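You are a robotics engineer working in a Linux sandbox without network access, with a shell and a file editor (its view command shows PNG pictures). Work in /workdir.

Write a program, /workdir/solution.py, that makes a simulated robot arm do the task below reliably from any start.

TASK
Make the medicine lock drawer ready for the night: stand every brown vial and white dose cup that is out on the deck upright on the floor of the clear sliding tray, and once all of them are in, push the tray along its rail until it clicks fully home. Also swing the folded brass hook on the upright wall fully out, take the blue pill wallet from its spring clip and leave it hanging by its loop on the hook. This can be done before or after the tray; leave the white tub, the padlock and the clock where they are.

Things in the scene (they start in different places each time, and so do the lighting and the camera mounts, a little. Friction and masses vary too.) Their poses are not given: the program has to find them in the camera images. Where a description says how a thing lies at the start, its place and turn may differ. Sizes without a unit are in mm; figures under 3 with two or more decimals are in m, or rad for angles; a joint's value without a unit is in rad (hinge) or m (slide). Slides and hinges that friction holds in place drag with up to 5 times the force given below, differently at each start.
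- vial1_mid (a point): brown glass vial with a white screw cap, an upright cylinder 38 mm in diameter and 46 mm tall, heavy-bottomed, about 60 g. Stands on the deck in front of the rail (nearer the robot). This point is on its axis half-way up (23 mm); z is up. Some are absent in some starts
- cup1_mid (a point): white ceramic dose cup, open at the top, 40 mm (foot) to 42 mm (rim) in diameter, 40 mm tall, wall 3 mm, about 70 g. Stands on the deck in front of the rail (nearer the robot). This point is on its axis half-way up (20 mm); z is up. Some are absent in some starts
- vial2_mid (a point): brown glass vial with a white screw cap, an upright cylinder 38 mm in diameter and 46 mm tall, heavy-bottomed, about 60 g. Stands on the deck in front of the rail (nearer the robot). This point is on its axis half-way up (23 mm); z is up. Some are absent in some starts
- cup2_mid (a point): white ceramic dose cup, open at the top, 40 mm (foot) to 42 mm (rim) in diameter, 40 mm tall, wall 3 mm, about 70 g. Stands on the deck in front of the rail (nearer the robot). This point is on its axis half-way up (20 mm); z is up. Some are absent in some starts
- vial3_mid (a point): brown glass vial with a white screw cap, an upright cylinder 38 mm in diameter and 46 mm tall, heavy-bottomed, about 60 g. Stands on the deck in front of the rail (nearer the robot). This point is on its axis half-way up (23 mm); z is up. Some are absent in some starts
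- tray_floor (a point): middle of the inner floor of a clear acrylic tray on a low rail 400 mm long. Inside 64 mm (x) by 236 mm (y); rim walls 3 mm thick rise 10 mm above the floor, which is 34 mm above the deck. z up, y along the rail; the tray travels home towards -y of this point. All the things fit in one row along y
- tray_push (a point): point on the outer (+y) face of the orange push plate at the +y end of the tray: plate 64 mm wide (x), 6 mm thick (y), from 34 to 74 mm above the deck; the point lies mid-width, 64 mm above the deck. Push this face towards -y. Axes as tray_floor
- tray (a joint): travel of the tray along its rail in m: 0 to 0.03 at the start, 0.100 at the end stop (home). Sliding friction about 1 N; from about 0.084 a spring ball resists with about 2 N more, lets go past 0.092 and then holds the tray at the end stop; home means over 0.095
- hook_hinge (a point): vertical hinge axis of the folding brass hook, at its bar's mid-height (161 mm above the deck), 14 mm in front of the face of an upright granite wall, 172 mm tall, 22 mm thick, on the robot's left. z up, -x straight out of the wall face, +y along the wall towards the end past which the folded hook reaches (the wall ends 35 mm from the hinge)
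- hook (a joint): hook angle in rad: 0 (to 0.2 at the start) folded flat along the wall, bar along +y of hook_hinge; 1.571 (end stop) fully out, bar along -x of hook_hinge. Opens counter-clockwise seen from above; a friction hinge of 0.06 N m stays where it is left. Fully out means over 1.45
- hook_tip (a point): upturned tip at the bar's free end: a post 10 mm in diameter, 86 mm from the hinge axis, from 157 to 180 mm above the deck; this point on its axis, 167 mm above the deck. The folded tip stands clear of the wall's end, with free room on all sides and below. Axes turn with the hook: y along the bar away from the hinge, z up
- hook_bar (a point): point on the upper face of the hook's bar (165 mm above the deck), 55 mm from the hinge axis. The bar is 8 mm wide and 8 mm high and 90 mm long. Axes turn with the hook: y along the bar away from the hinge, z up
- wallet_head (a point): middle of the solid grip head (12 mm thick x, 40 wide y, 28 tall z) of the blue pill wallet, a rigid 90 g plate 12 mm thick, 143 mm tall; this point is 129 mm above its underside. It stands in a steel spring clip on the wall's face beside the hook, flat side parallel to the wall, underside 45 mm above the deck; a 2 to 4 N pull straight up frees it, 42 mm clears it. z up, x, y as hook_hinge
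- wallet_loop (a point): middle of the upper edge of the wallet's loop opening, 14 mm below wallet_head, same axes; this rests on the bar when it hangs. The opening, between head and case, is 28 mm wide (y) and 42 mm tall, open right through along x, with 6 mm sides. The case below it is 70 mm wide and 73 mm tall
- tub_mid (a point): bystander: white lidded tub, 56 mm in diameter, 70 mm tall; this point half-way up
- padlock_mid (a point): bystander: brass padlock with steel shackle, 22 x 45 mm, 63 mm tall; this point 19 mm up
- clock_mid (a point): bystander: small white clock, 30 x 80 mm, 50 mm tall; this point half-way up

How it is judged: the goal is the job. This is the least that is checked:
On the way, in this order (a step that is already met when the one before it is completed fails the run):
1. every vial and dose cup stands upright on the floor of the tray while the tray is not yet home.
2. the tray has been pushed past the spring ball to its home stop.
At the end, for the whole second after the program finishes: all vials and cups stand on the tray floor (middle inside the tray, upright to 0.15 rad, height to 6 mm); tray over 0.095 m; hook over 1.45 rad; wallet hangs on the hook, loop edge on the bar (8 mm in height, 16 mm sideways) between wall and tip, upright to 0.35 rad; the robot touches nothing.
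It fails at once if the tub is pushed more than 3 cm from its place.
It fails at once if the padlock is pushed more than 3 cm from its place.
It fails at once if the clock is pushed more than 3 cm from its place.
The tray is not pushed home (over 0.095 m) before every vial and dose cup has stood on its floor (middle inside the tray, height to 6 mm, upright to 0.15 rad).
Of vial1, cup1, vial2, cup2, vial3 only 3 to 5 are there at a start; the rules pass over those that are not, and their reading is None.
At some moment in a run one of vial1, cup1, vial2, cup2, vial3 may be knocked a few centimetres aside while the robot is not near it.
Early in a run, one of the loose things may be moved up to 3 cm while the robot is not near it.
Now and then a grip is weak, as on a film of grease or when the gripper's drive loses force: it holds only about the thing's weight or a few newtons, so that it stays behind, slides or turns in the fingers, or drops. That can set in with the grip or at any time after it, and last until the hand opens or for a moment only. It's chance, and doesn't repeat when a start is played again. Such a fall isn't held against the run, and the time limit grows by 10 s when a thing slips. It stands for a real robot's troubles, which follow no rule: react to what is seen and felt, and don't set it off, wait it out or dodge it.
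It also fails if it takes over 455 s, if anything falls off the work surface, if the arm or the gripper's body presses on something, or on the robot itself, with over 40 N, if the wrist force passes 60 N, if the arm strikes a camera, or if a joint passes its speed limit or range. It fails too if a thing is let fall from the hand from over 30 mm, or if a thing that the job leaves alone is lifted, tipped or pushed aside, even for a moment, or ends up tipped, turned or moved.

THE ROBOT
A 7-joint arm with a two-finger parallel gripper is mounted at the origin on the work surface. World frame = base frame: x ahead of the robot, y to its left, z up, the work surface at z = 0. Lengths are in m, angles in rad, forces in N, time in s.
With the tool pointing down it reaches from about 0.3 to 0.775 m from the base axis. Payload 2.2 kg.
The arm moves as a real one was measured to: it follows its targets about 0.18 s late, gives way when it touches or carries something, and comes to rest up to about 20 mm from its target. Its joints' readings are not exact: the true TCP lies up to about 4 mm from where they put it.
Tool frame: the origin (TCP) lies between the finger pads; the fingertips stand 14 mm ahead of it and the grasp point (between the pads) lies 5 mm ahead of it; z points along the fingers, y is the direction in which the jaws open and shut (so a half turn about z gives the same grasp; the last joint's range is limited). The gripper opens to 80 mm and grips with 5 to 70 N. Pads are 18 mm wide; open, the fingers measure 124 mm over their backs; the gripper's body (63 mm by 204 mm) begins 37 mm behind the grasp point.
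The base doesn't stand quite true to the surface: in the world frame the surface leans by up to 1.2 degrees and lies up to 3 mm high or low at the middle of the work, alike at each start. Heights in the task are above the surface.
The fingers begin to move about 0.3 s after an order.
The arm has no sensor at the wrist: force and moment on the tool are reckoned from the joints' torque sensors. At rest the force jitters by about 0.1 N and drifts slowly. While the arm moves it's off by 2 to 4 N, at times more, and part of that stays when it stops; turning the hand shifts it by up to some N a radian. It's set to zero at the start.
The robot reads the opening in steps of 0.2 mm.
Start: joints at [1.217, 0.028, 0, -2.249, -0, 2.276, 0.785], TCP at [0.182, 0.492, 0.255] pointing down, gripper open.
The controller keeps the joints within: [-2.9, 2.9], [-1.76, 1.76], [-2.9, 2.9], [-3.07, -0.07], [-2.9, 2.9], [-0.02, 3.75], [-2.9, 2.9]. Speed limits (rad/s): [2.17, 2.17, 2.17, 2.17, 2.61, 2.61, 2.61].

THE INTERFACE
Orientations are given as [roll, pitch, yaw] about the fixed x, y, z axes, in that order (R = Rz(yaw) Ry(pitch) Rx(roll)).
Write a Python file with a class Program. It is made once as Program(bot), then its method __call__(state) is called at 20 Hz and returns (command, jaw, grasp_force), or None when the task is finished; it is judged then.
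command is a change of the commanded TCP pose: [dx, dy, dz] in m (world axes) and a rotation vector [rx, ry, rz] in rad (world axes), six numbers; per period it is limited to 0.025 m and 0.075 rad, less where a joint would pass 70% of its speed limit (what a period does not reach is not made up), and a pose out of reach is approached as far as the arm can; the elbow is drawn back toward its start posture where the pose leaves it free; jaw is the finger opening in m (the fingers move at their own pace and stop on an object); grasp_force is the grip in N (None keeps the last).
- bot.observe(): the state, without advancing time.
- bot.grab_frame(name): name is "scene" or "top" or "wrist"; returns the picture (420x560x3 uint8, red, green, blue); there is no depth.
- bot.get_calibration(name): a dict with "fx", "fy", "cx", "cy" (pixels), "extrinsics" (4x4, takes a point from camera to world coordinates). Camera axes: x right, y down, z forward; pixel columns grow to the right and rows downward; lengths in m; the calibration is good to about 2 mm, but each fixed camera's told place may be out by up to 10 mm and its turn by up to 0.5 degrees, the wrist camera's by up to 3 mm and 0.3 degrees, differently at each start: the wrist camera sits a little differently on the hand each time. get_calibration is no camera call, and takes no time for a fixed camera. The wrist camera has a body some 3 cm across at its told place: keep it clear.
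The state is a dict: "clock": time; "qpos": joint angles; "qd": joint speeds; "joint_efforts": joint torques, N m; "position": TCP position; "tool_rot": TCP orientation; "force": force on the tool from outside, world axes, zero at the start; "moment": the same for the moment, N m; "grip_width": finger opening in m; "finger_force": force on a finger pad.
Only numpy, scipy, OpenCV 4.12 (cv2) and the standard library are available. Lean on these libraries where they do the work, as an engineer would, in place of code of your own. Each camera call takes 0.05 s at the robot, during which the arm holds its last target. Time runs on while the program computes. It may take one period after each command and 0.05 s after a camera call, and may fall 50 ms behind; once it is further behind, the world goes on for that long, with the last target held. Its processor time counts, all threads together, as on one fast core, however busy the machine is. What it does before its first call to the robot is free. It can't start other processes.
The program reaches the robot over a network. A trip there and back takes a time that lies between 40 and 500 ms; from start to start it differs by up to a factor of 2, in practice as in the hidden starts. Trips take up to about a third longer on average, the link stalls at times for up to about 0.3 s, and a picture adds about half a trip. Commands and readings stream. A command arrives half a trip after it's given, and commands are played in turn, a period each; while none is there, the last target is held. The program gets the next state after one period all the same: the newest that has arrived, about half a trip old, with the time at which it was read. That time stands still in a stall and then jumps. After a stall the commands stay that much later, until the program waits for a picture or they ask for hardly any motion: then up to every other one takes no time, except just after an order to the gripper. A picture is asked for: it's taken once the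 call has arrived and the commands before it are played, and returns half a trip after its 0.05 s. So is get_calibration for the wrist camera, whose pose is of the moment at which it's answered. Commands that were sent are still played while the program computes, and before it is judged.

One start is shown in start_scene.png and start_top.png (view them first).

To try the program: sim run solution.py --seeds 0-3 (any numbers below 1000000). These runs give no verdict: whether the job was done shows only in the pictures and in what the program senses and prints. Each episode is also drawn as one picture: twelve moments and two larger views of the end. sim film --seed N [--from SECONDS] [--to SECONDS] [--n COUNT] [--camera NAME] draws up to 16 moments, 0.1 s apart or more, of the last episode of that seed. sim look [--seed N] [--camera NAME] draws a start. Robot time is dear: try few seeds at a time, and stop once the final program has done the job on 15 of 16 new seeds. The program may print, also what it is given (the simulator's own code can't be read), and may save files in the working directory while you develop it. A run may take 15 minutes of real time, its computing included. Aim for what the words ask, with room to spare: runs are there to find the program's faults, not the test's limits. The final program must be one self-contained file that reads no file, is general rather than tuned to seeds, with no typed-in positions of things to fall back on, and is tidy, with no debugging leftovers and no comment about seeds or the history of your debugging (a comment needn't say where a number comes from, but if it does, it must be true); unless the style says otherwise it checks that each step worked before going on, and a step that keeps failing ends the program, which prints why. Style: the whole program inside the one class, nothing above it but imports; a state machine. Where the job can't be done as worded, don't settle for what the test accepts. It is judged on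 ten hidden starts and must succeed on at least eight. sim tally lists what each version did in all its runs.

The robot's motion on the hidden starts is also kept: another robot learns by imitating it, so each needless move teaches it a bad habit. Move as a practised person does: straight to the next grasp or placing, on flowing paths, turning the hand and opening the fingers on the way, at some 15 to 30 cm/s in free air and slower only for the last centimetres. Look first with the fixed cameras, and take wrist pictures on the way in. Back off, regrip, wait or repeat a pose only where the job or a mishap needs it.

View /workdir/start_scene.png

View /workdir/start_top.png

```bash
cd /workdir; ls -la; sim --help; sim run --help; sim look --help; sim film --help; nproc; python3 -c "import matplotlib; print(matplotlib.__version__)"; python3 --version
```

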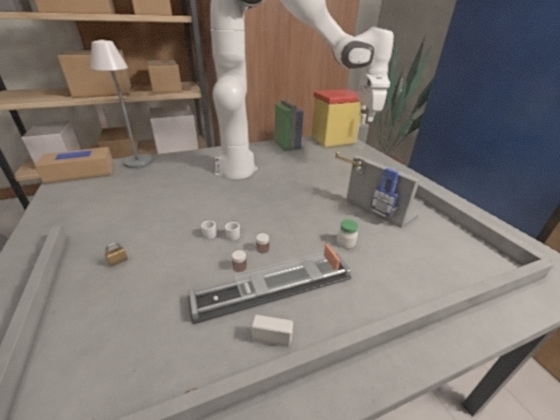

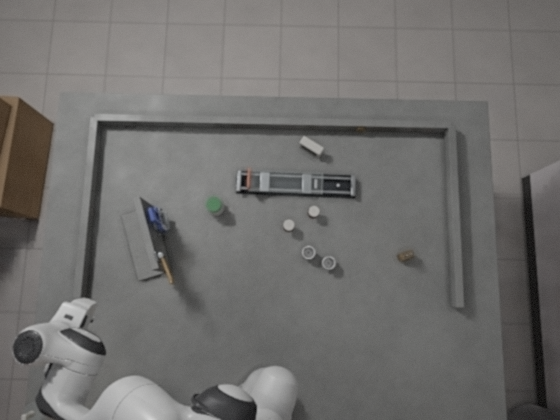

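```text
total 560
drwxr-xr-x  3 agent agent   4096 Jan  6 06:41 .
drwxr-xr-x 23 root  root    4096 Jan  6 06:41 ..
drwxr-xr-x  2 agent agent   4096 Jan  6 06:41 pics
-rw-r--r--  1 agent agent 289628 Jan  1  1970 start_scene.png
-rw-r--r--  1 agent agent 269734 Jan  1  1970 start_top.png
usage: sim [-h] {run,look,film,tally} ...

positional arguments:
  {run,look,film,tally}

options:
  -h, --help            show this help message and exit
usage: sim run [-h] [--seeds SEEDS] [--film] program

positional arguments:
  program

options:
  -h, --help     show this help message and exit
  --seeds SEEDS
  --film
usage: sim look [-h] [--seed SEED] [--camera CAMERA]

options:
  -h, --help       show this help message and exit
  --seed SEED
  --camera CAMERA
usage: sim film [-h] [--seed SEED] [--from START] [--to STOP] [--n N]
                [--camera CAMERA]

options:
  -h, --help       show this help message and exit
  --seed SEED
  --from START
  --to STOP
  --n N
  --camera CAMERA
4
Python 3.13.15
Traceback (most recent call last):
  File "<string>", line 1, in <module>
    import matplotlib; print(matplotlib.__version__)
    ^^^^^^^^^^^^^^^^^
ModuleNotFoundError: No module named 'matplotlib'
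```

```bash
cd /workdir; ls pics; for s in 0 1; do for c in top scene wrist; do sim look --seed $s --camera $c; done; done; ls pics; sim tally; python3 -c "
import cv2
a=cv2.imread('start_top.png');b=cv2.imread('start_scene.png')
cv2.imwrite('/tmp/a.png',cv2.resize(a[110:310,100:430],None,fx=4,fy=4,interpolation=cv2.INTER_CUBIC))
cv2.imwrite('/tmp/b.png',cv2.resize(b[130:360,150:440],None,fx=4,fy=4,interpolation=cv2.INTER_CUBIC))"
```

View /tmp/a.png

View /tmp/b.png

```text
picture: /workdir/pics/look_1.png
picture: /workdir/pics/look_2.png
picture: /workdir/pics/look_3.png
picture: /workdir/pics/look_4.png
picture: /workdir/pics/look_5.png
picture: /workdir/pics/look_6.png
look_1.png
look_2.png
look_3.png
look_4.png
look_5.png
look_6.png
no runs yet
```

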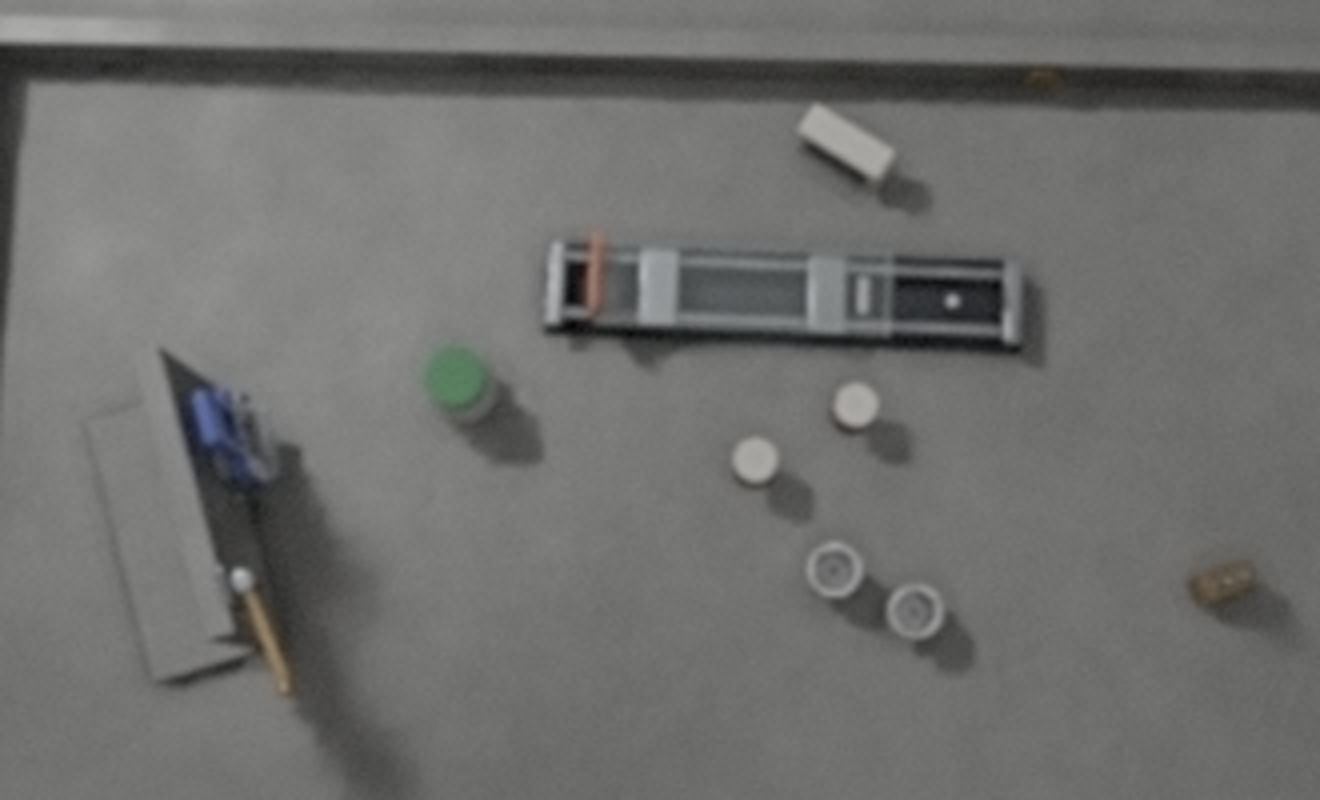

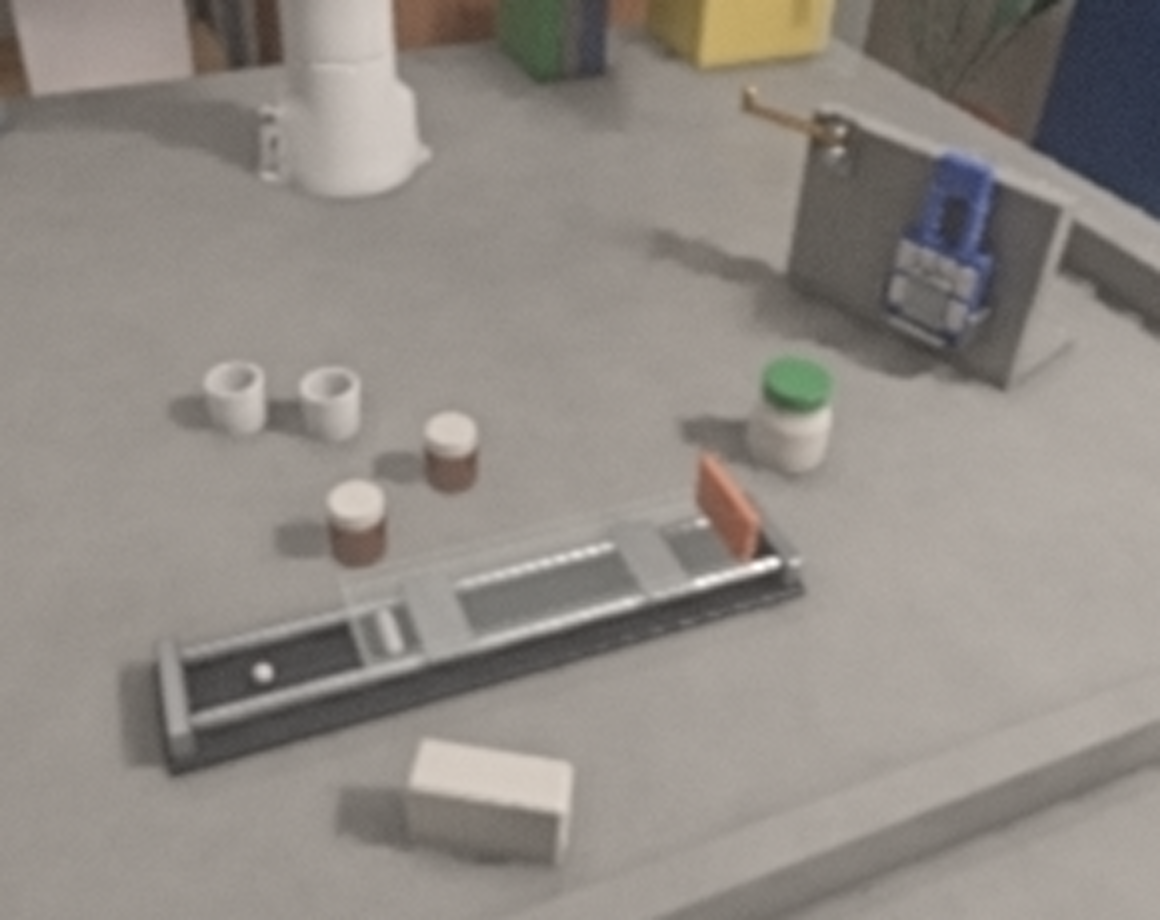

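```bash
cd /workdir; for s in 2 3 4 5 6 7; do for c in top scene; do sim look --seed $s --camera $c; done; done; python3 -c "
import cv2,numpy as np
L=lambda i:cv2.imread(f'pics/look_{i}.png')
print(L(1).shape)
cv2.imwrite('/tmp/a.png',np.vstack([np.hstack([L(1),L(2),L(3)]),np.hstack([L(4),L(5),L(6)])]))
cv2.imwrite('/tmp/b.png',np.vstack([np.hstack([L(7),L(9),L(11)]),np.hstack([L(8),L(10),L(12)]),np.hstack([L(13),L(15),L(17)]),np.hstack([L(14),L(16),L(18)])]))"
```

View /tmp/a.png

View /tmp/b.png

```text
picture: /workdir/pics/look_7.png
picture: /workdir/pics/look_8.png
picture: /workdir/pics/look_9.png
picture: /workdir/pics/look_10.png
picture: /workdir/pics/look_11.png
picture: /workdir/pics/look_12.png
picture: /workdir/pics/look_13.png
picture: /workdir/pics/look_14.png
picture: /workdir/pics/look_15.png
picture: /workdir/pics/look_16.png
picture: /workdir/pics/look_17.png
picture: /workdir/pics/look_18.png
(420, 560, 3)
```

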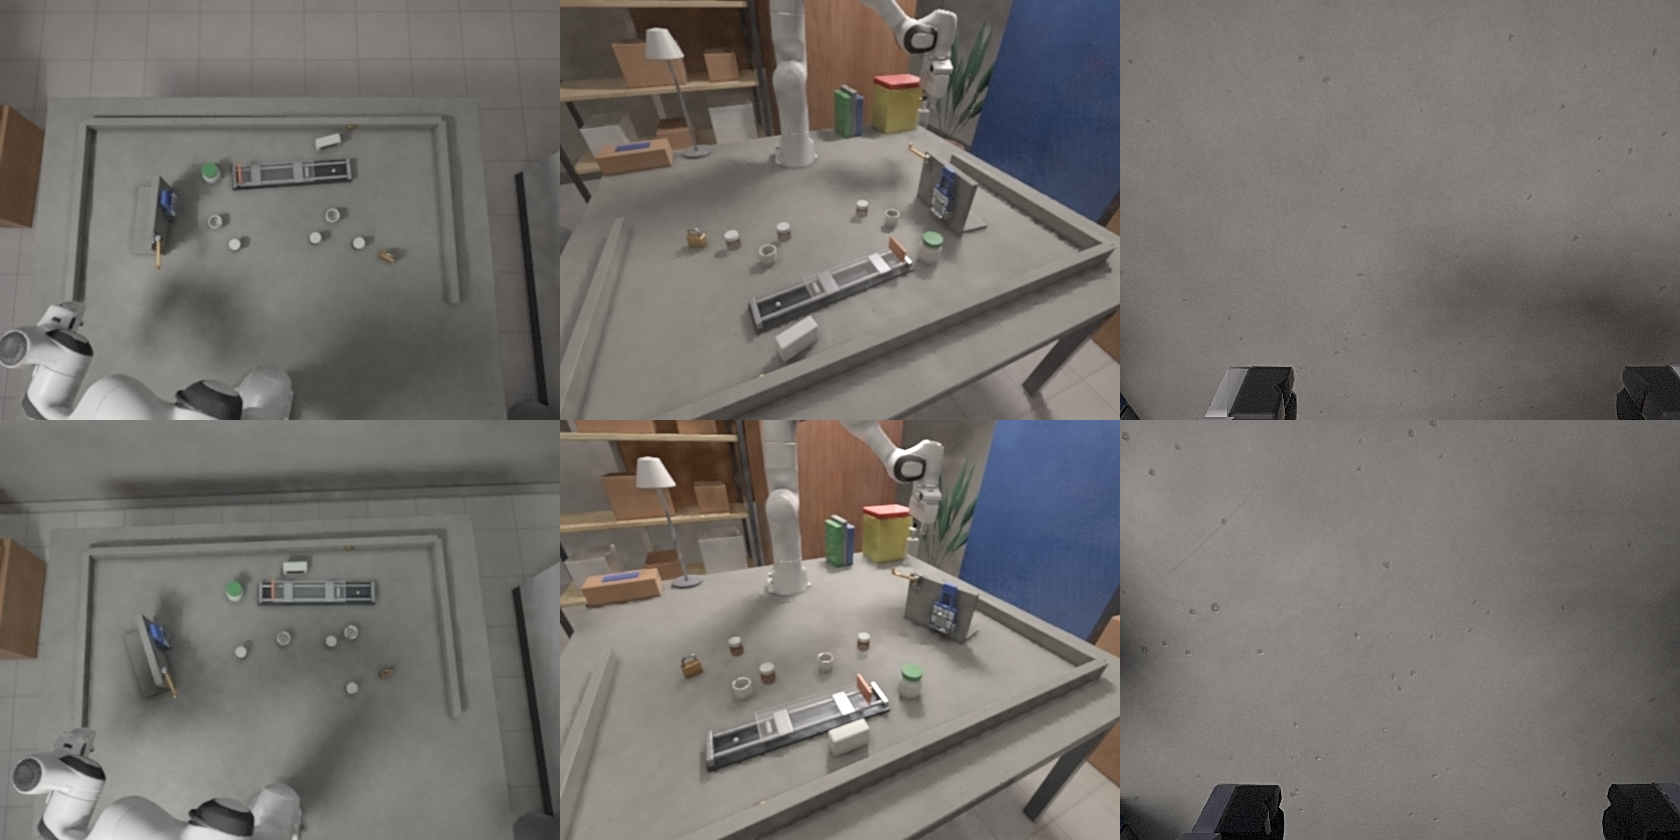

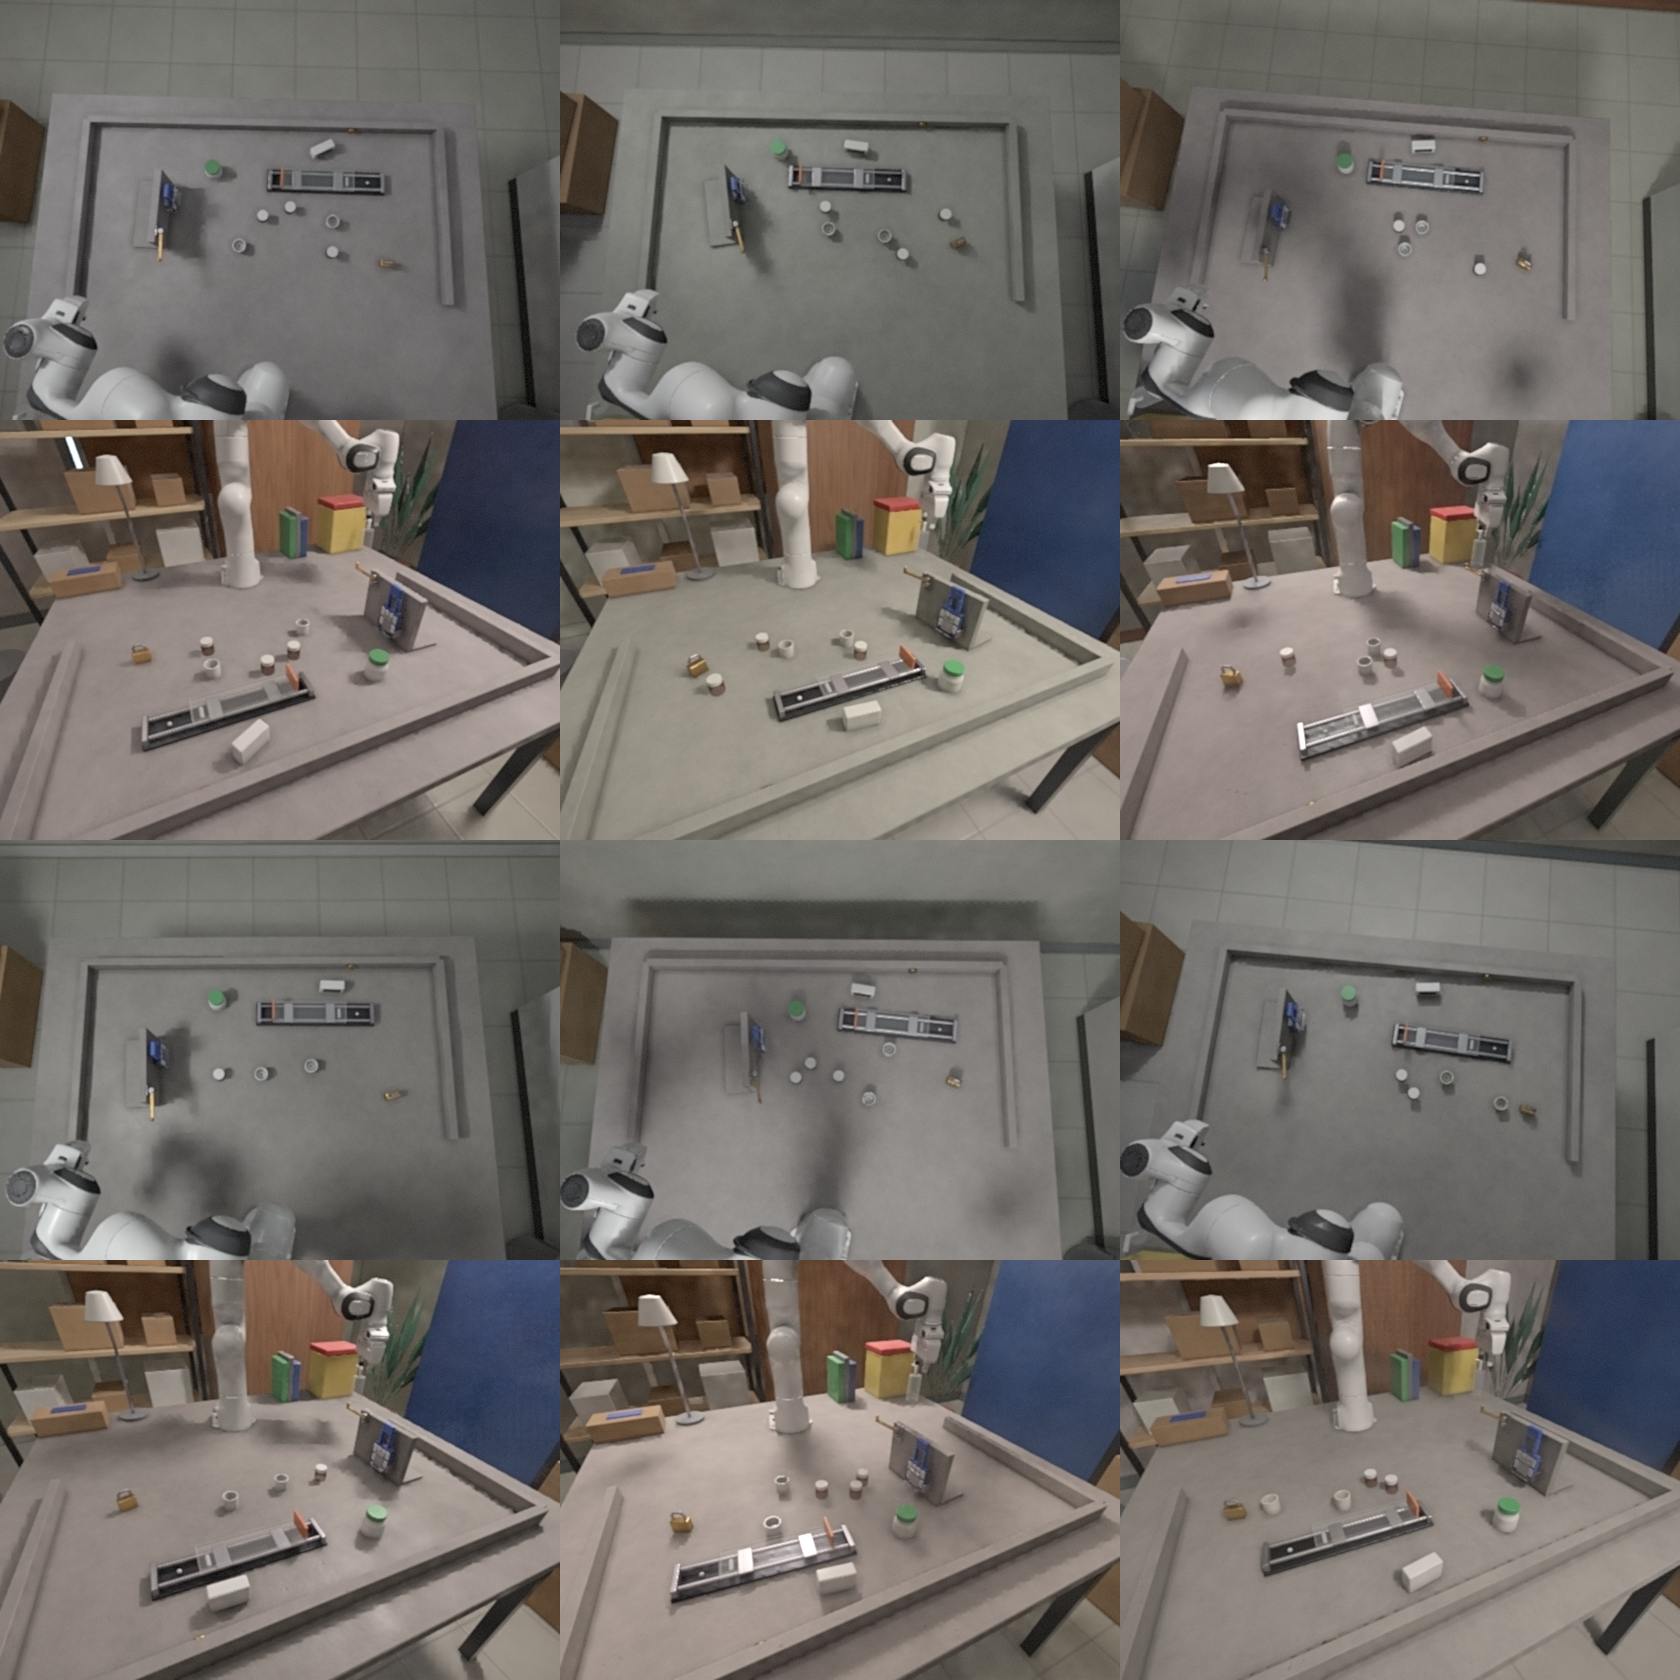

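```bash
mkdir -p /workdir/dev /workdir/data; cd /workdir; cat > dev/probe0.py <<'E'
import numpy as np, pickle, time, os
class Program:
    def __init__(s,bot):
        s.bot=bot
    def __call__(s,st):
        d={'st':st}
        for c in ('top','scene','wrist'):
            d[c]=s.bot.grab_frame(c); d[c+'_cal']=s.bot.get_calibration(c)
        np.set_printoptions(precision=4,suppress=True)
        print(st, s.bot.observe()['clock'], os.getcwd(), os.getpid())
        for c in ('top','scene','wrist'): print(c,d[c+'_cal'])
        pickle.dump(d,open('data/start_%d.pkl'%(time.time()*1000),'wb'))
        return None
E
time sim run dev/probe0.py --seeds 0; ls data pics
```

```text
seed 0: ran (3.53 s)
  peaks (forces smoothed over 0.04 s; joint_speed as a share of its limit): {'wrist_N': 0.02, 'joint_speed': 0.0}
  printed:
    {'clock': 0.0, 'qpos': array([ 1.2169,  0.0324,  0.0001, -2.2493, -0.    ,  2.2766,  0.7854]), 'qd': array([-0.0024, -0.001 , -0.002 ,  0.0005,  0.0012,  0.0039,  0.0003]), 'joint_efforts': array([ -0.0523, -30.1292,  -0.0184,  21.3935,   0.4732,   2.4343,
             0.0291]), 'position': array([0.1817, 0.492 , 0.2521]), 'tool_rot': array([-3.1416,  0.0051,  1.217 ]), 'force': array([0., 0., 0.]), 'moment': array([-0.0024, -0.0016, -0.0037]), 'finger_force': 0.0, 'grip_width': 0.08058499999999999} 2.05 /workdir 1795
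    top {'fx': 463.14561644341535, 'fy': 463.14561644341535, 'cx': 276.85507866482277, 'cy': 210.25789310495819, 'extrinsics': array([[-0.0101, -0.9814,  0.1918,  0.2834],
           [-0.9999,  0.0112,  0.0043, -0.0533],
           [-0.0064, -0.1918, -0.9814,  1.5124],
           [ 0.    ,  0.    ,  0.    ,  1.    ]])}
    scene {'fx': 287.2119497484871, 'fy': 287.2119497484871, 'cx': 277.08970969142314, 'cy': 209.6755596997747, 'extrinsics': array([[ 0.377 ,  0.539 , -0.7532,  1.1141],
           [ 0.9261, -0.2081,  0.3146, -0.2729],
           [ 0.0129, -0.8162, -0.5777,  0.5593],
           [ 0.    ,  0.    ,  0.    ,  1.    ]])}
    wrist {'fx': 468.0934346567814, 'fy': 468.0934346567814, 'cx': 274.4122014570156, 'cy': 210.41695943091761, 'extrinsics': array([[ 0.9378, -0.3211, -0.1317,  0.1971],
           [-0.3471, -0.8674, -0.3566,  0.5759],
           [ 0.0003,  0.3802, -0.9249,  0.3303],
           [ 0.    ,  0.    ,  0.    ,  1.    ]])}
1 run
data:
start_1799217811677.pkl

pics:
look_1.png
look_10.png
look_11.png
look_12.png
look_13.png
look_14.png
look_15.png
look_16.png
look_17.png
look_18.png
look_2.png
look_3.png
look_4.png
look_5.png
look_6.png
look_7.png
look_8.png
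look_9.png

real	0m6.464s
user	0m0.054s
sys	0m0.004s
```

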